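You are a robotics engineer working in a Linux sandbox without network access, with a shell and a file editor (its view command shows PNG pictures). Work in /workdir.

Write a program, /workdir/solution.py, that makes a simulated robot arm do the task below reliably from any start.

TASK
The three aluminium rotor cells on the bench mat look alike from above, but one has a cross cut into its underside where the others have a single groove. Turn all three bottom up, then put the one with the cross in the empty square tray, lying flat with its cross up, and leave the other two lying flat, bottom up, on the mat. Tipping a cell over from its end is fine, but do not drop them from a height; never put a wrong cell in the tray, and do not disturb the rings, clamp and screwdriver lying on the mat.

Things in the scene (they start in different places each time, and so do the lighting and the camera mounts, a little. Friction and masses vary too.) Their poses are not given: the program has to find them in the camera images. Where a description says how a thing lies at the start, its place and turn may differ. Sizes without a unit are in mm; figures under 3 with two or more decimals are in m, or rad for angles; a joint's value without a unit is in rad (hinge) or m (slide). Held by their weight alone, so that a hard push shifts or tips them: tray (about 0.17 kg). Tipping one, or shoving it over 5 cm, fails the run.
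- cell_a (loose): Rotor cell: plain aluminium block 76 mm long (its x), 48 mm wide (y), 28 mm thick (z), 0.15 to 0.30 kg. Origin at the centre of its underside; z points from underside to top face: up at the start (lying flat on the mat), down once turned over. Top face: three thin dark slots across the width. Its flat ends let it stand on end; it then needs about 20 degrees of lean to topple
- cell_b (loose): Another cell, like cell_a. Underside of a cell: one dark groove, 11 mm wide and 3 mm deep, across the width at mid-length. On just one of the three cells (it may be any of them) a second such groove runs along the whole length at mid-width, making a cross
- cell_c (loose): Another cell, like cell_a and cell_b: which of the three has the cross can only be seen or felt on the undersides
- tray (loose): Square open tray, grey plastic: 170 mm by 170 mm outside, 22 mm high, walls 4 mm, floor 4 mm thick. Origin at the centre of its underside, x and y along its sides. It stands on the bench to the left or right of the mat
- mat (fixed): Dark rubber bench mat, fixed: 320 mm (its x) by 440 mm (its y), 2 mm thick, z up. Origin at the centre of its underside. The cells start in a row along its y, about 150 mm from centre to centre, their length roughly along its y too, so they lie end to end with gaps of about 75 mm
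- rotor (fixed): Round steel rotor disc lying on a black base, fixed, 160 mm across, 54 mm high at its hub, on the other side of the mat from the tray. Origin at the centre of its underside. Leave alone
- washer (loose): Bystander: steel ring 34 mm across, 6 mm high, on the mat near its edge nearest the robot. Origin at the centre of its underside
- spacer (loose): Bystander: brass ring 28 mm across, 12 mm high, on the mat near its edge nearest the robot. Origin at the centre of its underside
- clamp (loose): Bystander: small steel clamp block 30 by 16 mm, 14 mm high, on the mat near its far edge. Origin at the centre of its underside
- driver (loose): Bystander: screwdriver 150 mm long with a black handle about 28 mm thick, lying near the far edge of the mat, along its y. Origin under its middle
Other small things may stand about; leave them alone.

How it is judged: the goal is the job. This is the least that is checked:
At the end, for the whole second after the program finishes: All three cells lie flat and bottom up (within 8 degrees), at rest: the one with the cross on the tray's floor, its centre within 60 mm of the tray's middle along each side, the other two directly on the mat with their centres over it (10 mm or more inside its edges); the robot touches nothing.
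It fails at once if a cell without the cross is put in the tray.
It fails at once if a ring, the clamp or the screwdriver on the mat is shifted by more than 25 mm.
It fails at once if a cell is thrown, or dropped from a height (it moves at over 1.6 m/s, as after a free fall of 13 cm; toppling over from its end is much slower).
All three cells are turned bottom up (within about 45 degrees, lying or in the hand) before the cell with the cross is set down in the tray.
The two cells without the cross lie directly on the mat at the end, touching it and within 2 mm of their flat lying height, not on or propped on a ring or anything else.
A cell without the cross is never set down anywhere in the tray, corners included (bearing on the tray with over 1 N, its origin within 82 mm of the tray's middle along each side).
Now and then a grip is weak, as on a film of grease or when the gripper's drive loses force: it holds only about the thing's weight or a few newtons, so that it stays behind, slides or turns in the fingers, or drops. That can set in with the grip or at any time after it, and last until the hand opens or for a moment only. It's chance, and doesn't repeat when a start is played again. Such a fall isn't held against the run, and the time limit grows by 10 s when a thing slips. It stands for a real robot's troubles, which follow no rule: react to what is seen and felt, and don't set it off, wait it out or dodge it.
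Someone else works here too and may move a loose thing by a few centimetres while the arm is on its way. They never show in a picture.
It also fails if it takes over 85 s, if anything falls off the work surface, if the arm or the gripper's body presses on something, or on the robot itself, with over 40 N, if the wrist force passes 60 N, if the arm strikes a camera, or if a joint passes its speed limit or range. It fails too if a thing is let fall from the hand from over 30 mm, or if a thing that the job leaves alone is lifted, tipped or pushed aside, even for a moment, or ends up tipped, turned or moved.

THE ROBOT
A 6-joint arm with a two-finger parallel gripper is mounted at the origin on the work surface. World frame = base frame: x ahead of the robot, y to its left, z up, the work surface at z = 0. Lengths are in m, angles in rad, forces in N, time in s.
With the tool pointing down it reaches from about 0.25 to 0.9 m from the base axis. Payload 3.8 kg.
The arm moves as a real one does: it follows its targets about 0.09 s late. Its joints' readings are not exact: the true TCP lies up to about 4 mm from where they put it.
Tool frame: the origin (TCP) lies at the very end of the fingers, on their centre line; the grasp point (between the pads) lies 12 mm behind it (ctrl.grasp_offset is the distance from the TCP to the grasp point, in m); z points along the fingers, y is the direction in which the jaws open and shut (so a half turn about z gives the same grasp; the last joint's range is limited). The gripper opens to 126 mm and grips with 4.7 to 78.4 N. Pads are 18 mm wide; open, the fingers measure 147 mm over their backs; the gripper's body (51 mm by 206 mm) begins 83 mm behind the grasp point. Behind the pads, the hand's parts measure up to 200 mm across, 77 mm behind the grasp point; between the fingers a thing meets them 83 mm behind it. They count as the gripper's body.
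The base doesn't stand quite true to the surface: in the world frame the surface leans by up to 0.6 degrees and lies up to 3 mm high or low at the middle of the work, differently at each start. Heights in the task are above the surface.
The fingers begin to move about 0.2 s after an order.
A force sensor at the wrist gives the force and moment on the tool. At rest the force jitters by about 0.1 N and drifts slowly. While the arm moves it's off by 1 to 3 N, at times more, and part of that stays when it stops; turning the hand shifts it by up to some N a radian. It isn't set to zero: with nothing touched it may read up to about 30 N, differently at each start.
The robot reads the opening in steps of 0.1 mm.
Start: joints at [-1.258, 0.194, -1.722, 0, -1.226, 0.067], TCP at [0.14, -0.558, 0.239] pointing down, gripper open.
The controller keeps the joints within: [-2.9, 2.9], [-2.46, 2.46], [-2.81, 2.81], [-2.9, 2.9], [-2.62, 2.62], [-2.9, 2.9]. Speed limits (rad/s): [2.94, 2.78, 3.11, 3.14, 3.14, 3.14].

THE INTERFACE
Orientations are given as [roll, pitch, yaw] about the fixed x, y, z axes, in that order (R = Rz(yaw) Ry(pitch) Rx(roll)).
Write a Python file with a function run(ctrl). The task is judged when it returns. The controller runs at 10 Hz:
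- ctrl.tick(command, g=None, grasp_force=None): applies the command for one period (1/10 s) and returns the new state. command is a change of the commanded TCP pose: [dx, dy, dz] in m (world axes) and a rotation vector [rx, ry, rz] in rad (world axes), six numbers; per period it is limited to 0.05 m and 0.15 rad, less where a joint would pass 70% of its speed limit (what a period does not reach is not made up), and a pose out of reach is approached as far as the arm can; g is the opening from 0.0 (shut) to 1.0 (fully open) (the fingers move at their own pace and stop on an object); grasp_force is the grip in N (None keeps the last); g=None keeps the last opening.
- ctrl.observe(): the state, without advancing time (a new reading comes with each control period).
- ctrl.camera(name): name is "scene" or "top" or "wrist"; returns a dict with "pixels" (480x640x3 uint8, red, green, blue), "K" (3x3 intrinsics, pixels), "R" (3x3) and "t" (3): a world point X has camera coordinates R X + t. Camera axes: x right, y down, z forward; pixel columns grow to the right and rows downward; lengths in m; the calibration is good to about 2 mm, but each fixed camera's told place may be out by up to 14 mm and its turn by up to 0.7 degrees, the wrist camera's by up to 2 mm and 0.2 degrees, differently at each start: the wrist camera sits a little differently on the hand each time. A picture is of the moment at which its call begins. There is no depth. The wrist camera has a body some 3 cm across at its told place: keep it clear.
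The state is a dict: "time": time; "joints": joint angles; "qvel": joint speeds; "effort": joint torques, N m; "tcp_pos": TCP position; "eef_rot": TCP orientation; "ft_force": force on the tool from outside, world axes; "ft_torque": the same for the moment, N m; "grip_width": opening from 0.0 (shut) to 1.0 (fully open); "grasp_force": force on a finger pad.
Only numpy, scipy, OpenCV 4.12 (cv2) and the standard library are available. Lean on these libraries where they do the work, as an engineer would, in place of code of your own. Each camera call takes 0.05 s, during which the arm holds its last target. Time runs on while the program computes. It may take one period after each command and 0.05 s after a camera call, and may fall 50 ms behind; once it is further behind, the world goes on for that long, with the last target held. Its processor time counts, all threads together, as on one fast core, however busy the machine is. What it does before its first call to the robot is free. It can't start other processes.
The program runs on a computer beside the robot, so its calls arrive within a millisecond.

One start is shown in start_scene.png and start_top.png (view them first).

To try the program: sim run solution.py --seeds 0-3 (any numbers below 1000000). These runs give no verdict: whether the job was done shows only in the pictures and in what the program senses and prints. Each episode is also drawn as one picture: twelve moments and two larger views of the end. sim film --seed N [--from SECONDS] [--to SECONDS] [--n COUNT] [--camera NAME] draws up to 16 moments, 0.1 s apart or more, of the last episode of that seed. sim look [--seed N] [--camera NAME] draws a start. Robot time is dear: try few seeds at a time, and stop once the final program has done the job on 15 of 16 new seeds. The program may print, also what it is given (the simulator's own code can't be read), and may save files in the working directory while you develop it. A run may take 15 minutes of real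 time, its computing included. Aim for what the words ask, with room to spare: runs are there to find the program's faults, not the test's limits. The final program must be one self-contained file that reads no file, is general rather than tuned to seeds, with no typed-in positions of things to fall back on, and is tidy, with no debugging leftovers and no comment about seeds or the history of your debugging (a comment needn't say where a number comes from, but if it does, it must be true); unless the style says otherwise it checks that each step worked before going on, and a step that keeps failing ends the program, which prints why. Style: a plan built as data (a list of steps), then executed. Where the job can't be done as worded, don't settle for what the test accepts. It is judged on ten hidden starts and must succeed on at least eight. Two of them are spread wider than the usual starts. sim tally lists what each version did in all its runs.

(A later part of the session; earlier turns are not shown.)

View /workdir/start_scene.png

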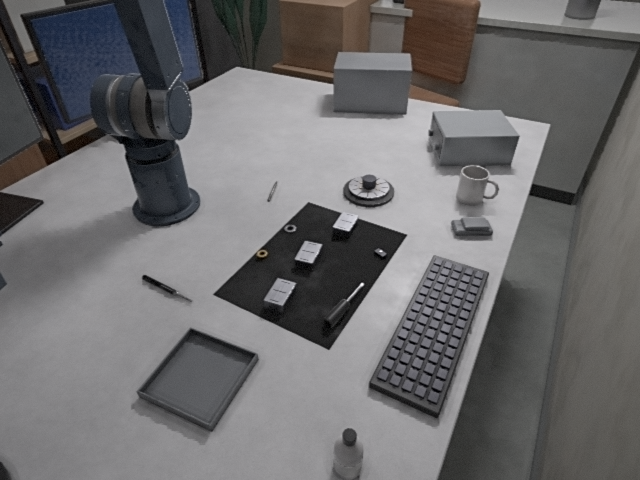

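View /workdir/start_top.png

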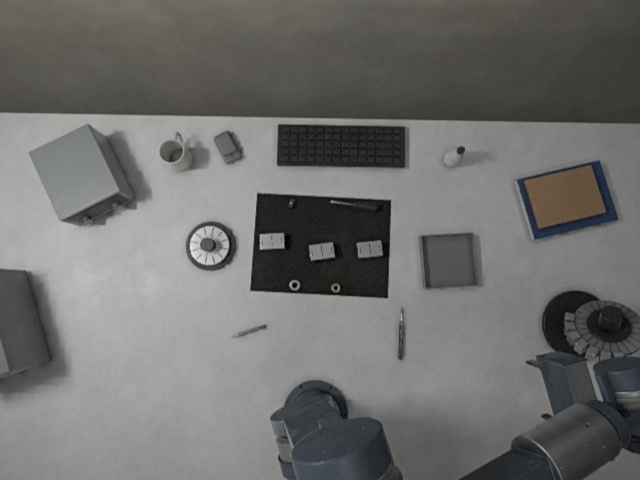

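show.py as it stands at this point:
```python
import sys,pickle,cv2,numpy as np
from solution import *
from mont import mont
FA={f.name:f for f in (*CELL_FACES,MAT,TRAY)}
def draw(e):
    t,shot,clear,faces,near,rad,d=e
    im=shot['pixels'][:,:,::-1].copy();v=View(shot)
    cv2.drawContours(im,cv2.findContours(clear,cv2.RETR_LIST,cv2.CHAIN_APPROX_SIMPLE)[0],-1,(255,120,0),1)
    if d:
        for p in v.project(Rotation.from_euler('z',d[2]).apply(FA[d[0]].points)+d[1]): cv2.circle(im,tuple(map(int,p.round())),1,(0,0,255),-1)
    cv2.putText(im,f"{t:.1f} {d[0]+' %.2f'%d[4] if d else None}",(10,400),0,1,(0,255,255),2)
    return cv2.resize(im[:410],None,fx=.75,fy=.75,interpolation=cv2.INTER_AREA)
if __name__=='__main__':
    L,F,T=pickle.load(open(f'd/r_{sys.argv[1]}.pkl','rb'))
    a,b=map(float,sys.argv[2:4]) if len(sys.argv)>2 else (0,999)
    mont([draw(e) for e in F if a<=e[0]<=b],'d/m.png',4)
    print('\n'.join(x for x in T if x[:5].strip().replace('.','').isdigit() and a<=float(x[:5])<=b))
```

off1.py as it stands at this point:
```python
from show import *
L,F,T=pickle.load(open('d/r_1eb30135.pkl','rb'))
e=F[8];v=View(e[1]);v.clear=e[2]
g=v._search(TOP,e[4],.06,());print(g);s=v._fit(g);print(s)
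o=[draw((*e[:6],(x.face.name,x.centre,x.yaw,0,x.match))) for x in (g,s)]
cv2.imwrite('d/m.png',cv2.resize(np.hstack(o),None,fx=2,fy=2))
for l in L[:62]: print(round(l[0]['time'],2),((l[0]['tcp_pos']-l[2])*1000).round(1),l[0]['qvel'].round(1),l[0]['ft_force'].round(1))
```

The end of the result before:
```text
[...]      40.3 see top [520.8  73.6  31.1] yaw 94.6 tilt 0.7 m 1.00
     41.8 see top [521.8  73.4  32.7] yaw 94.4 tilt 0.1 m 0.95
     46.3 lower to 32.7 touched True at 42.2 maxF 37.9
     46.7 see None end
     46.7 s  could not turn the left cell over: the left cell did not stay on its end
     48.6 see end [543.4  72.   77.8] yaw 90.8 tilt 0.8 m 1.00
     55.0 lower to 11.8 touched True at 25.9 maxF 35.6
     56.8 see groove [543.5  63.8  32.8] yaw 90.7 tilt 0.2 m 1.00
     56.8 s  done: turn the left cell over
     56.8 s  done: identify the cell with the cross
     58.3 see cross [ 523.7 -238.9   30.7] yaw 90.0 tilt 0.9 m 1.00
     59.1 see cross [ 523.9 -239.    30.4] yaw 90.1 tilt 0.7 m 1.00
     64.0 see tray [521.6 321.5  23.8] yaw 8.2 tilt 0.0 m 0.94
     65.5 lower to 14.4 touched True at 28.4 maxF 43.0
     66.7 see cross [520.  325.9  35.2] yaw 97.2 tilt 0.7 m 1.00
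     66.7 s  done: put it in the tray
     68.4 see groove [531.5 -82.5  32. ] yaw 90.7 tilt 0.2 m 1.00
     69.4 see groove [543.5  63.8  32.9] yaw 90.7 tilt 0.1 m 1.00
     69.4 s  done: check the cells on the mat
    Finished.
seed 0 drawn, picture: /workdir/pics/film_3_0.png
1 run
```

```bash
cd /workdir; python3 show.py 951ae652 5 70 >/dev/null; cat > tr.py <<'E'
import pickle,sys,numpy as np
np.set_printoptions(suppress=True,linewidth=200)
L,F,T=pickle.load(open(f'd/r_{sys.argv[1]}.pkl','rb'))
for l in L:
  s=l[0]
  if float(sys.argv[2])<=s['time']<=float(sys.argv[3]): print('%.2f'%s['time'],(l[1][:3]*1000).round(1),np.degrees(l[1][3:]).round(0),((s['tcp_pos']-l[2])*1000).round(1),s['ft_force'].round(1),round(s['grip_width']*126,1),round(s['grasp_force'],1))
E
python3 tr.py 951ae652 5.5 18;python3 tr.py 951ae652 64 66
```

View /workdir/d/m.png

```text
5.55 [ 502.5 -236.1   56. ] [74. 42.] [-2.7 -1.3 -1.4] [  3.1   5.9 -16.1] 74.0 0.0
5.70 [ 502.6 -236.9   53.8] [74. 42.] [-1.2 -0.5  1.8] [  2.9   5.9 -16.5] 74.0 0.0
5.80 [ 502.6 -237.6   51.6] [74. 42.] [-0.  -0.1  4.6] [  3.1   6.  -16.4] 74.0 0.0
5.90 [ 502.6 -237.6   44.6] [74. 42.] [ 0.3 -0.7 10.3] [  2.6   5.  -14.8] 74.0 0.0
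6.00 [ 502.6 -237.6   37.6] [74. 42.] [ 0.6 -0.3  9.7] [  3.9   6.4 -15.9] 74.0 0.0
6.10 [ 502.6 -237.6   30.6] [74. 42.] [0.1 0.1 7.6] [  3.2   6.5 -16.3] 74.0 0.0
6.20 [ 502.6 -237.6   23.6] [74. 42.] [-0.2  0.4  6.4] [  3.1   5.7 -16.2] 74.0 0.0
6.30 [ 502.6 -237.6   21.6] [74. 42.] [-0.7  0.7  1.9] [  2.5   5.6 -16.9] 74.0 0.0
6.40 [ 502.6 -237.6   21.6] [74. 42.] [-0.3  0.8 -0.1] [  3.    5.9 -16.9] 74.0 0.0
6.50 [ 502.6 -237.6   21.6] [74. 42.] [0.5 0.8 0.1] [  3.1   6.  -16.2] 74.0 0.0
6.60 [ 502.6 -237.6   21.6] [74. 42.] [0.5 0.8 0. ] [  3.1   6.1 -16.3] 74.0 0.0
6.70 [ 502.6 -237.6   21.6] [74. 42.] [0.3 0.3 0. ] [  3.3   6.1 -16.2] 74.0 0.0
6.80 [ 502.6 -237.6   21.6] [74. 42.] [ 0.1 -0.2  0. ] [  2.8   6.  -16.3] 60.0 0.0
6.90 [ 502.6 -237.6   21.6] [74. 42.] [-0.  -0.4  0. ] [  2.9   7.3 -15.7] 47.8 20.0
7.00 [ 502.6 -237.6   21.6] [74. 42.] [-0.  -0.4  0. ] [  3.2   7.8 -16. ] 47.8 20.0
7.10 [ 502.6 -237.6   24.1] [74. 42.] [-0.  -0.4 -2.4] [  3.2   7.3 -16.9] 47.8 20.0
7.20 [ 502.6 -237.6   29.8] [74. 42.] [ 1.  -0.4 -6.2] [  2.5   6.2 -19. ] 47.8 20.0
7.30 [ 502.6 -237.6   31.6] [74. 42.] [ 3.6 -0.8 -2.3] [  3.2   5.6 -18.1] 47.8 20.0
7.40 [ 502.8 -237.6   32.4] [75. 41.] [ 3.1 -0.7  0.8] [  3.2   6.4 -17.9] 47.8 20.0
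7.50 [ 503.6 -237.5   34.6] [75. 38.] [ 1.8 -0.8  0.2] [  3.3   6.5 -18.6] 47.8 20.0
7.60 [ 504.9 -237.4   38.3] [76. 32.] [ 0.6 -0.1 -2.5] [  3.1   6.5 -19.7] 47.8 20.0
7.70 [ 506.6 -237.2   43. ] [77. 25.] [-1.5  0.3 -3.7] [  2.6   6.6 -20. ] 47.8 20.0
7.80 [ 508.3 -237.1   46.8] [79. 18.] [-3.9 -0.  -2.4] [  2.9   5.9 -18.7] 47.8 20.0
7.90 [ 509.7 -236.9   49.8] [80. 12.] [-7.  -0.6 -1.3] [  2.5   5.9 -18.4] 47.8 20.0
8.00 [ 511.1 -236.8   52.1] [81.  6.] [-6.  -0.8 -0.7] [  1.7   5.1 -19.4] 47.8 20.0
8.10 [ 512.5 -236.7   54. ] [82. -0.] [-2.8 -1.2  0.6] [  3.1   5.4 -19.8] 47.8 20.0
8.20 [ 514.1 -236.5   55.3] [83. -7.] [-1.7 -1.6  4.3] [  2.3   5.6 -19.5] 47.8 20.0
8.30 [ 515.9 -236.3   55.8] [ 84. -14.] [-1.7 -1.6  6. ] [  3.5   5.  -20.2] 47.8 20.0
8.40 [ 517.7 -236.2   55.5] [ 85. -22.] [-1.5 -2.3  6.9] [  3.1   4.8 -19.9] 47.8 20.0
8.50 [ 519.5 -236.    54.4] [ 87. -30.] [-1.2 -3.4  7.3] [  3.3   5.3 -21. ] 47.8 20.0
8.60 [ 521.3 -235.8   52.7] [ 88. -37.] [-1.2 -3.8  7.2] [  3.7   4.6 -21.9] 47.8 20.0
8.70 [ 522.7 -235.7   51.1] [ 89. -43.] [-0.6 -4.7  6. ] [  3.6   4.3 -21.7] 47.8 20.0
8.80 [ 523.6 -235.6   50.1] [ 90. -47.] [-0.1 -5.4  3.6] [  4.3   5.2 -23.1] 47.8 20.0
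8.90 [ 523.9 -235.6   49.7] [ 90. -48.] [ 0.  -5.1  1.7] [  3.7   4.9 -23.3] 47.8 20.0
9.00 [ 523.9 -235.6   49.6] [ 90. -48.] [ 0.1 -3.8  1.4] [  3.5   5.2 -22.5] 47.8 20.0
9.10 [ 523.9 -235.6   49.6] [ 90. -48.] [-0.  -2.5  2.3] [  3.3   6.1 -22.3] 47.8 20.0
9.20 [ 523.9 -235.6   49.6] [ 90. -48.] [-0.  -2.2  2.6] [  3.5   5.9 -22.5] 47.8 20.0
9.30 [ 523.9 -235.6   47.6] [ 90. -48.] [ 0.1 -2.   4.6] [  3.9   5.6 -21.8] 47.8 20.0
9.40 [ 523.9 -235.6   45.6] [ 90. -48.] [-0.6 -1.3  4.7] [  3.3   6.  -22. ] 47.8 20.0
9.50 [ 523.9 -235.6   43.6] [ 90. -48.] [-1.6 -0.4  3.9] [  3.3   6.3 -22.7] 47.8 20.0
9.60 [ 523.9 -235.6   41.6] [ 90. -48.] [-1.8 -0.1  3.7] [  4.    5.8 -21.9] 47.8 20.0
9.70 [ 523.9 -235.6   39.6] [ 90. -48.] [-1.2 -0.6  3.2] [  3.8   5.8 -22.4] 47.8 20.0
9.80 [ 523.9 -235.6   37.6] [ 90. -48.] [-0.8 -0.9  3. ] [  3.7   6.1 -22.3] 47.8 20.0
9.90 [ 523.9 -235.6   35.6] [ 90. -48.] [-0.6 -1.1  2.8] [  3.8   2.6 -18.4] 47.8 20.0
10.00 [ 523.9 -235.6   33.6] [ 90. -48.] [-0.5 -1.2  4.6] [-10.4   0.1  10.1] 47.8 20.0
10.10 [ 523.9 -235.6   38.3] [ 90. -48.] [-0.5 -1.2 -0. ] [-9.8 -0.9 10.7] 47.8 20.0
10.20 [ 523.9 -235.6   38.3] [ 90. -48.] [-0.6 -1.2  0. ] [-7.5 -1.3  7. ] 47.8 20.0
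10.30 [ 523.9 -235.6   38.3] [ 90. -48.] [-0.6 -1.1  0. ] [-7.2 -1.4  6.7] 47.8 20.0
10.40 [ 523.9 -235.6   38.3] [ 90. -48.] [-0.3 -1.  -0.5] [  3.2   6.2 -20.9] 61.7 0.0
10.50 [ 523.9 -235.6   38.3] [ 90. -48.] [-0.1 -0.7 -0.5] [  3.6   6.3 -20.5] 72.4 0.0
10.65 [ 523.9 -235.4   38.3] [ 90. -47.] [ 1.5 -1.2 -1.3] [  4.    5.3 -20.6] 73.9 0.0
10.75 [ 523.9 -235.    38.3] [ 90. -44.] [ 3.7 -1.4 -1.9] [  3.6   4.9 -20.6] 74.0 0.0
10.85 [ 523.8 -234.2   38.3] [ 90. -38.] [ 3.2 -1.9 -2.6] [  3.2   4.7 -21.4] 74.0 0.0
10.95 [ 523.7 -233.2   38.3] [ 90. -31.] [ 2.8 -2.3 -2.6] [  4.3   4.4 -20.7] 74.0 0.0
11.05 [ 523.6 -232.1   38.3] [ 90. -23.] [ 2.5 -2.  -1.4] [  4.6   5.3 -19.7] 74.0 0.0
11.15 [ 523.5 -231.1   38.3] [ 90. -15.] [ 2.1 -1.3  0.2] [  2.9   5.2 -19.8] 74.0 0.0
11.25 [ 523.3 -230.    38.3] [90. -7.] [ 1.9 -1.3  0.9] [  3.5   5.2 -18.7] 74.0 0.0
11.35 [ 523.2 -228.9   38.3] [90.  0.] [ 1.4 -1.5  1.1] [  2.9   4.6 -18.3] 74.0 0.0
11.45 [ 523.1 -227.9   38.3] [91.  8.] [ 0.8 -1.2  1.2] [  3.4   4.3 -19.2] 74.0 0.0
11.55 [ 523.1 -227.1   38.3] [91. 14.] [0.2 0.1 1. ] [  3.3   5.2 -18.1] 74.0 0.0
11.65 [ 523.  -226.3   38.3] [91. 20.] [-0.1  0.9  0.6] [  3.9   4.9 -16.9] 74.0 0.0
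11.75 [ 522.9 -225.5   38.3] [91. 26.] [1.1 0.6 2.3] [  3.1   3.8 -17.2] 74.0 0.0
11.85 [ 522.8 -224.6   38.3] [91. 32.] [4.9 1.1 4.6] [  3.4   4.4 -16.4] 74.0 0.0
11.95 [ 522.7 -223.8   38.3] [91. 37.] [4.3 1.6 4.2] [  4.7   4.9 -17.3] 74.0 0.0
12.05 [ 522.7 -223.3   38.3] [91. 41.] [3.4 3.  2.3] [  3.4   6.2 -17.8] 74.0 0.0
12.15 [ 522.7 -223.2   38.3] [91. 42.] [3.3 4.1 0.7] [  4.2   5.8 -17.3] 74.0 0.0
12.25 [ 522.7 -223.2   38.3] [91. 42.] [3.6 3.7 0.8] [  3.8   6.3 -16.7] 74.0 0.0
12.35 [ 522.7 -223.2   38.3] [91. 42.] [3.6 2.3 2.1] [  3.8   5.7 -16.4] 74.0 0.0
12.45 [ 522.7 -223.2   38.3] [91. 42.] [3.  1.7 2.4] [  3.3   5.5 -16.2] 74.0 0.0
12.55 [ 522.7 -223.2   38.3] [91. 42.] [1.7 1.  1.9] [  4.    5.9 -15.6] 74.0 0.0
12.65 [ 522.7 -223.2   38.3] [91. 42.] [-1.2 -0.  -0.8] [  3.6   5.6 -16.5] 74.0 0.0
12.75 [ 522.7 -223.2   38.3] [91. 42.] [-2.6 -0.3 -2.3] [  3.4   5.6 -16.4] 74.0 0.0
12.85 [ 522.7 -223.2   38.3] [91. 42.] [-2.8 -0.9 -2.2] [  3.6   5.5 -16.3] 74.0 0.0
12.95 [ 522.7 -223.2   38.3] [91. 42.] [-3.  -1.6 -2.1] [  3.7   5.2 -16.3] 74.0 0.0
13.05 [ 522.7 -223.2   38.3] [91. 42.] [-3.2 -2.  -2.1] [  3.9   5.2 -16.3] 60.0 0.0
13.15 [ 522.7 -223.2   38.3] [91. 42.] [-3.2 -2.2 -2. ] [  5.3   6.  -15. ] 47.8 20.0
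13.25 [ 522.7 -223.2   38.3] [91. 42.] [-3.1 -2.2 -2. ] [  4.7   6.3 -15.4] 47.8 20.0
13.35 [ 522.7 -223.2   40.7] [91. 42.] [-3.1 -2.2 -4.4] [  4.7   6.3 -15.3] 47.8 20.0
13.45 [ 522.7 -223.2   46.5] [91. 42.] [-3.8 -2.9 -9. ] [  3.    6.1 -18.5] 47.8 20.0
13.55 [ 522.7 -223.2   48.3] [91. 42.] [-3.6 -3.3 -6. ] [  3.5   5.8 -18. ] 47.8 20.0
13.65 [ 522.7 -223.3   48.6] [91. 41.] [-3.8 -2.9 -2.7] [  3.8   5.8 -18.5] 47.8 20.0
13.75 [ 522.7 -223.8   49.6] [91. 38.] [-6.7 -2.5 -3.3] [  3.9   6.3 -18.4] 47.8 20.0
13.85 [ 522.8 -224.6   51.1] [91. 32.] [-11.   -1.4  -6.6] [  2.6   6.1 -18.7] 47.8 20.0
13.95 [ 522.9 -225.5   52.7] [91. 25.] [-13.3  -0.8  -7.4] [  2.    5.5 -18.5] 47.8 20.0
14.05 [ 523.  -226.3   53.8] [91. 19.] [-12.4  -1.3  -5.2] [  3.2   5.5 -18.4] 47.8 20.0
14.15 [ 523.1 -227.2   54.4] [91. 13.] [-11.1  -1.7  -3.5] [  2.7   5.6 -18.8] 47.8 20.0
14.25 [ 523.1 -228.    54.4] [91.  7.] [-8.  -1.1 -2.5] [  4.2   4.9 -20.2] 47.8 20.0
14.35 [ 523.2 -229.    53.8] [90.  0.] [-6.8 -1.   1.2] [  3.8   5.1 -19.4] 47.8 20.0
14.45 [ 523.3 -230.    52.2] [90. -8.] [-6.3 -0.5  3.3] [  3.4   5.3 -20.2] 47.8 20.0
14.55 [ 523.5 -231.1   49.5] [ 90. -15.] [-5.8 -0.8  4.6] [  3.9   4.9 -20.4] 47.8 20.0
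14.65 [ 523.6 -232.2   46. ] [ 90. -23.] [-5.2 -1.6  5.4] [  3.4   4.5 -20.4] 47.8 20.0
14.75 [ 523.7 -233.2   41.6] [ 90. -31.] [-5.1 -1.8  5.8] [  3.5   4.7 -20.9] 47.8 20.0
14.85 [ 523.8 -234.2   36.9] [ 90. -38.] [-4.9 -2.   5.8] [  3.1   5.2 -22.1] 47.8 20.0
14.95 [ 523.9 -235.    33.2] [ 90. -44.] [-4.7 -3.1  4. ] [  3.3   4.5 -22.4] 47.8 20.0
15.05 [ 523.9 -235.4   31. ] [ 90. -47.] [-4.9 -4.1  0.9] [  3.3   4.4 -22.3] 47.8 20.0
15.15 [ 523.9 -235.6   30.3] [ 90. -48.] [-5.3 -4.  -1.5] [  2.8   5.6 -23.3] 47.8 20.0
15.25 [ 523.9 -235.6   30.3] [ 90. -48.] [-4.9 -3.  -1.7] [  3.7   6.  -22.7] 47.8 20.0
15.35 [ 523.9 -235.6   30.3] [ 90. -48.] [-4.6 -2.3 -0.9] [  3.5   5.9 -22.5] 47.8 20.0
15.45 [ 523.9 -235.6   30.3] [ 90. -48.] [-3.3 -2.  -0.1] [  3.6   6.4 -22.2] 47.8 20.0
15.55 [ 523.9 -235.6   30.3] [ 90. -48.] [ 0.5 -2.4  1.4] [  3.9   5.5 -22.5] 47.8 20.0
15.65 [ 523.9 -235.6   30.3] [ 90. -48.] [ 1.4 -2.6  1. ] [  4.3   5.5 -22.5] 47.8 20.0
15.75 [ 523.9 -235.6   28.3] [ 90. -48.] [ 1.3 -1.4  1.9] [  4.3   5.9 -22.3] 47.8 20.0
15.85 [ 523.9 -235.6   26.3] [ 90. -48.] [ 0.9 -0.   1.9] [  3.6   6.2 -22.3] 47.8 20.0
15.95 [ 523.9 -235.6   24.3] [ 90. -48.] [0.3 1.  1.8] [  3.7   6.6 -22.5] 47.8 20.0
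16.05 [ 523.9 -235.6   22.3] [ 90. -48.] [0.4 1.2 2.7] [-3.4  5.1  2.4] 47.8 19.9
16.15 [ 523.9 -235.6   25. ] [ 90. -48.] [ 0.5  1.2 -0.1] [-4.9  6.7  2.9] 47.8 19.9
16.25 [ 523.9 -235.6   25. ] [ 90. -48.] [ 0.5  1.2 -0.1] [-3.8  6.2  1. ] 47.8 19.9
16.35 [ 523.9 -235.6   25. ] [ 90. -48.] [ 0.5  1.2 -0.1] [-3.7  6.2  0.9] 47.8 19.9
16.45 [ 523.9 -235.6   25. ] [ 90. -48.] [ 0.6  1.1 -0.5] [  3.6   6.3 -21.2] 61.7 0.0
16.55 [ 523.9 -235.6   25. ] [ 90. -48.] [ 1.1  0.6 -1. ] [  3.7   6.5 -20.9] 72.4 0.0
16.65 [ 523.9 -235.6   42.5] [ 90. -48.] [  1.4   0.3 -17.7] [  3.    6.8 -22.8] 73.8 0.0
16.75 [ 523.9 -235.6   60. ] [ 90. -48.] [  3.   -0.7 -21. ] [  3.4   6.2 -21.2] 74.0 0.0
16.85 [ 523.9 -235.6   61.7] [ 90. -47.] [ 5.2 -1.5 -3.7] [  4.3   5.  -18.8] 74.0 0.0
16.95 [ 523.9 -235.6   66.9] [ 90. -44.] [ 4.6 -0.  -1.4] [  3.6   4.8 -20.9] 74.0 0.0
17.05 [ 523.9 -235.6   75.5] [ 90. -38.] [ 2.7  0.7 -7.9] [  4.    4.8 -21.3] 87.9 0.0
17.15 [ 523.9 -235.6   87.2] [ 90. -31.] [  1.5   1.1 -11.9] [  3.1   5.7 -20.4] 98.5 0.0
17.25 [ 523.9 -235.6   99.3] [ 90. -23.] [  1.2   1.4 -11.2] [  3.3   4.9 -19.5] 99.9 0.0
17.35 [ 523.9 -235.6  111.4] [ 90. -15.] [ 1.1  2.  -9.4] [  3.4   5.  -19.9] 100.0 0.0
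17.45 [ 523.9 -235.6  122.4] [90. -8.] [ 1.   2.5 -7.6] [  3.1   5.  -19.8] 100.0 0.0
17.55 [ 523.9 -235.6  130. ] [90. -3.] [ 0.9  3.9 -4.4] [  3.6   6.6 -19.4] 100.0 0.0
17.65 [ 523.9 -235.6  134.1] [90. -1.] [ 1.1  5.4 -1.3] [  3.7   6.3 -18.8] 100.0 0.0
17.75 [ 523.9 -235.6  135. ] [90. -0.] [1.4 6.  1.1] [  3.2   6.1 -18.3] 100.0 0.0
17.85 [ 523.9 -235.6  135. ] [90. -0.] [2.  3.8 1.5] [  3.6   5.  -19. ] 100.0 0.0
17.95 [ 523.9 -235.6  135. ] [90. -0.] [2.4 2.6 1.7] [  3.8   5.2 -18.3] 100.0 0.0
64.07 [519.5 326.2  73.4] [97. -0.] [-0.2 -0.2  8.2] [  3.8   4.8 -19.2] 47.8 20.0
64.17 [519.5 326.2  66.4] [97. -0.] [ 0.3  0.2 10. ] [  4.    5.4 -19.2] 47.8 20.0
64.27 [519.5 326.2  59.4] [97. -0.] [2.3 1.6 9.9] [  3.6   5.4 -19.6] 47.8 20.0
64.37 [519.5 326.2  52.4] [97. -0.] [2.2 1.6 9. ] [  3.7   4.6 -19.3] 47.8 20.0
64.47 [519.5 326.2  45.4] [97. -0.] [1.1 0.8 8. ] [  3.9   4.6 -20.5] 47.8 20.0
64.57 [519.5 326.2  38.4] [97. -0.] [0.5 0.4 7.6] [  4.    5.4 -19.9] 47.8 20.0
64.67 [519.5 326.2  34.4] [97. -0.] [0.3 0.2 5.1] [  3.5   5.1 -20.3] 47.8 20.0
64.77 [519.5 326.2  34.4] [97. -0.] [ 0.2 -0.3  1.3] [  4.1   5.  -20.6] 47.8 20.0
64.87 [519.5 326.2  34.4] [97. -0.] [ 0.2 -0.2  1. ] [  4.1   4.9 -20.1] 47.8 20.0
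64.97 [519.5 326.2  32.4] [97. -0.] [ 0.4 -0.1  3. ] [  3.7   4.6 -20.2] 47.8 20.0
65.07 [519.5 326.2  30.4] [97. -0.] [1.4 0.6 4.7] [  4.2   4.5 -19.9] 47.8 20.0
65.17 [519.5 326.2  28.4] [97. -0.] [1.4 0.6 4.7] [  3.9   4.6 -19.8] 47.8 20.0
65.27 [519.5 326.2  26.4] [97. -0.] [0.7 0.2 3.9] [  3.8   4.7 -20.2] 47.8 20.0
65.37 [519.5 326.2  24.4] [97. -0.] [0.6 0.1 4. ] [-0.6  2.4  9.5] 47.8 20.0
65.47 [519.5 326.2  28.4] [97. -0.] [ 0.6  0.1 -0.1] [-4.   1.6 23. ] 47.8 20.1
65.57 [519.5 326.2  28.4] [97. -0.] [ 0.6  0.1 -0.1] [-4.1  1.6 23.4] 47.8 20.1
65.67 [519.5 326.2  28.4] [97. -0.] [ 0.6  0.1 -0.1] [-3.9  1.5 23.4] 47.8 20.1
65.77 [519.5 326.2  28.4] [97. -0.] [ 0.  -0.4 -0.8] [  3.1   3.5 -19.4] 61.7 0.0
65.87 [519.5 326.2  28.4] [97. -0.] [ 0.2 -0.3 -0.7] [  4.3   4.7 -18. ] 72.4 0.0
65.97 [519.5 326.2  35.9] [97. -0.] [ 0.  -0.4 -7.9] [  4.7   5.4 -19.3] 73.8 0.0
```

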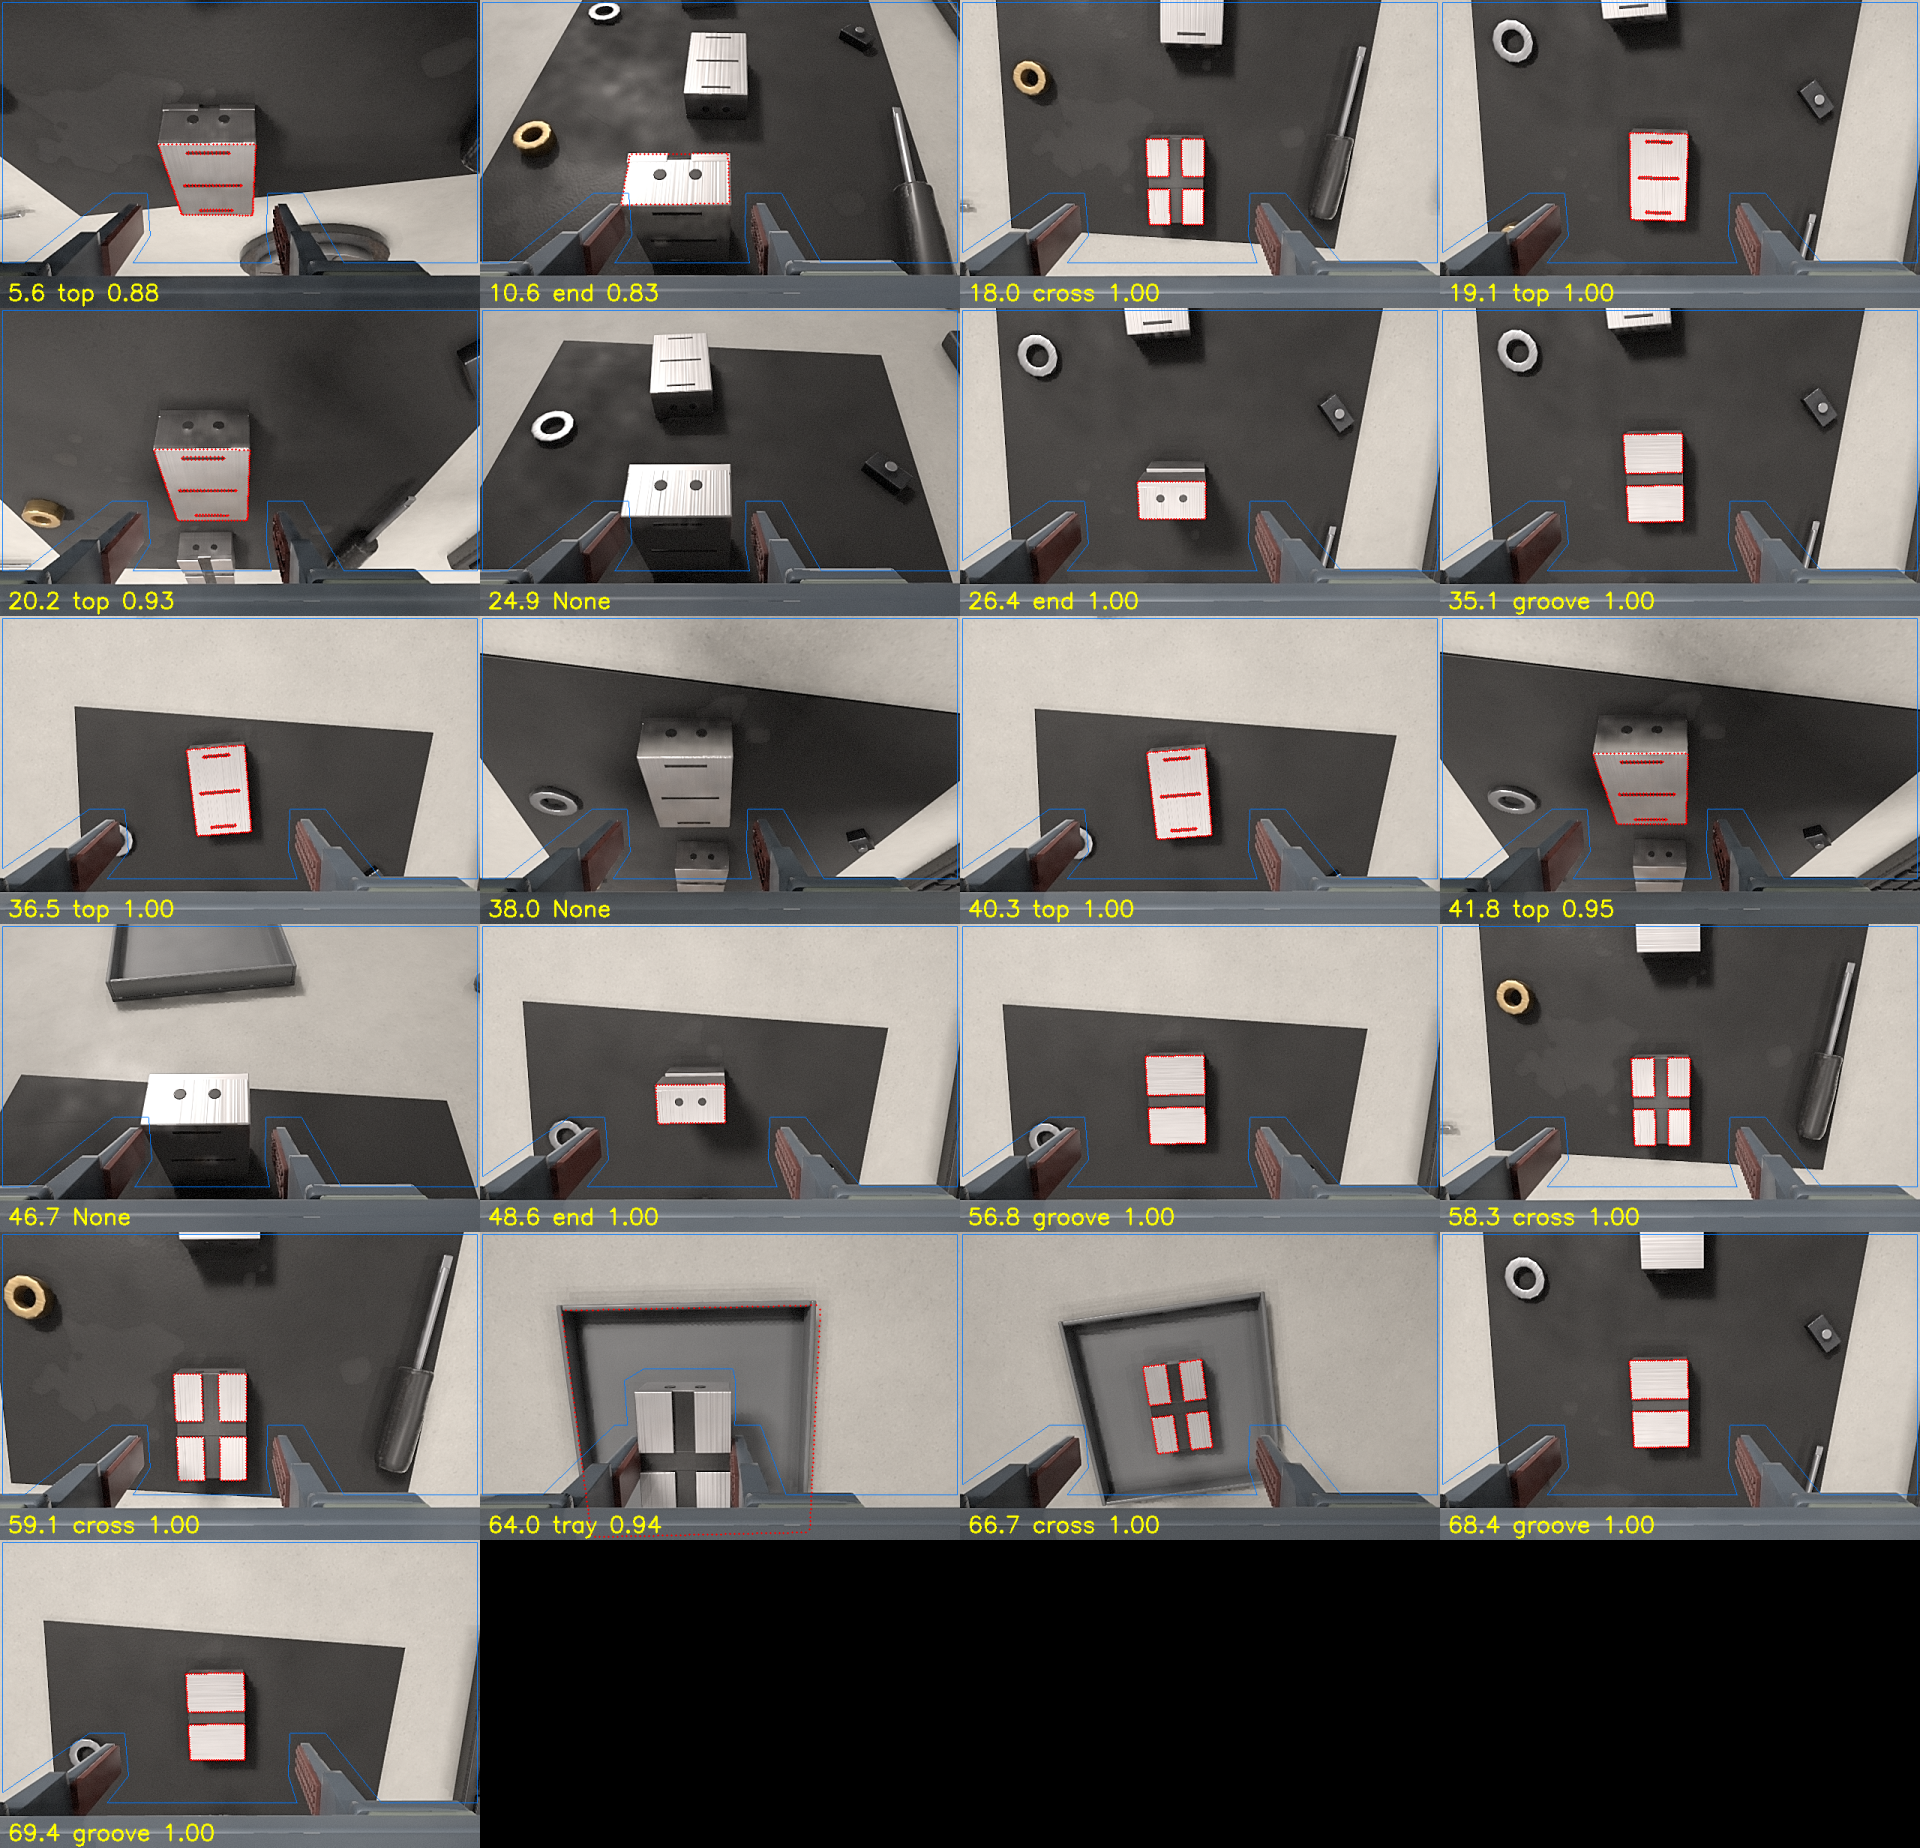

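```bash
cd /workdir; cat > off1.py <<'E'
from show import *
L,F,T=pickle.load(open(f'd/r_{sys.argv[1]}.pkl','rb'))
o=[]
for e in F:
  if e[6] is None and e[0]>1:
    v=View(e[1]);v.clear=e[2]
    g=max((v._search(FA[n],e[4],e[5],()) for n in e[3]),key=lambda g:g.evidence);s=v._fit(g);print(g,s,sep='\n')
    o+=[cv2.resize(draw((*e[:6],(x.face.name,x.centre,x.yaw,0,x.match)))[50:,60:360],None,fx=2,fy=2) for x in (g,s)]
mont(o,'d/m.png',2)
E
python3 off1.py 951ae652
```

View /workdir/d/m.png

```text
Sighting(face=<solution.Face object at 0x7f703e6ac3e0>, centre=array([ 0.53666828, -0.08196986,  0.07956994]), yaw=np.float64(1.5707963267948966), tilt=0.0, match=np.float32(0.7891068), evidence=np.float32(37.172115))
Sighting(face=<solution.Face object at 0x7f703e6ac3e0>, centre=array([ 0.53614518, -0.08225307,  0.07791084]), yaw=np.float64(1.5735343076087092), tilt=np.float64(0.019006259815512842), match=np.float64(0.4), evidence=np.int64(-14))
Sighting(face=<solution.Face object at 0x7f703f26b230>, centre=array([0.52075598, 0.0695817 , 0.03109346]), yaw=np.float64(1.6580627893946132), tilt=0.0, match=np.float32(0.62265056), evidence=np.float32(67.11132))
Sighting(face=<solution.Face object at 0x7f703f26b230>, centre=array([0.52075598, 0.0695817 , 0.03109346]), yaw=np.float64(1.6580627893946132), tilt=np.float64(0.0), match=np.float64(0.5288461538461539), evidence=np.int64(12))
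Sighting(face=<solution.Face object at 0x7f703e6ac3e0>, centre=array([0.54342467, 0.07364398, 0.08074576]), yaw=np.float64(1.5707963267948966), tilt=0.0, match=np.float32(0.6707827), evidence=np.float32(28.179485))
Sighting(face=<solution.Face object at 0x7f703e6ac3e0>, centre=array([0.54342467, 0.07364398, 0.08074576]), yaw=np.float64(1.5707963267948966), tilt=np.float64(0.0), match=np.float64(0.375), evidence=np.int64(-18))
```

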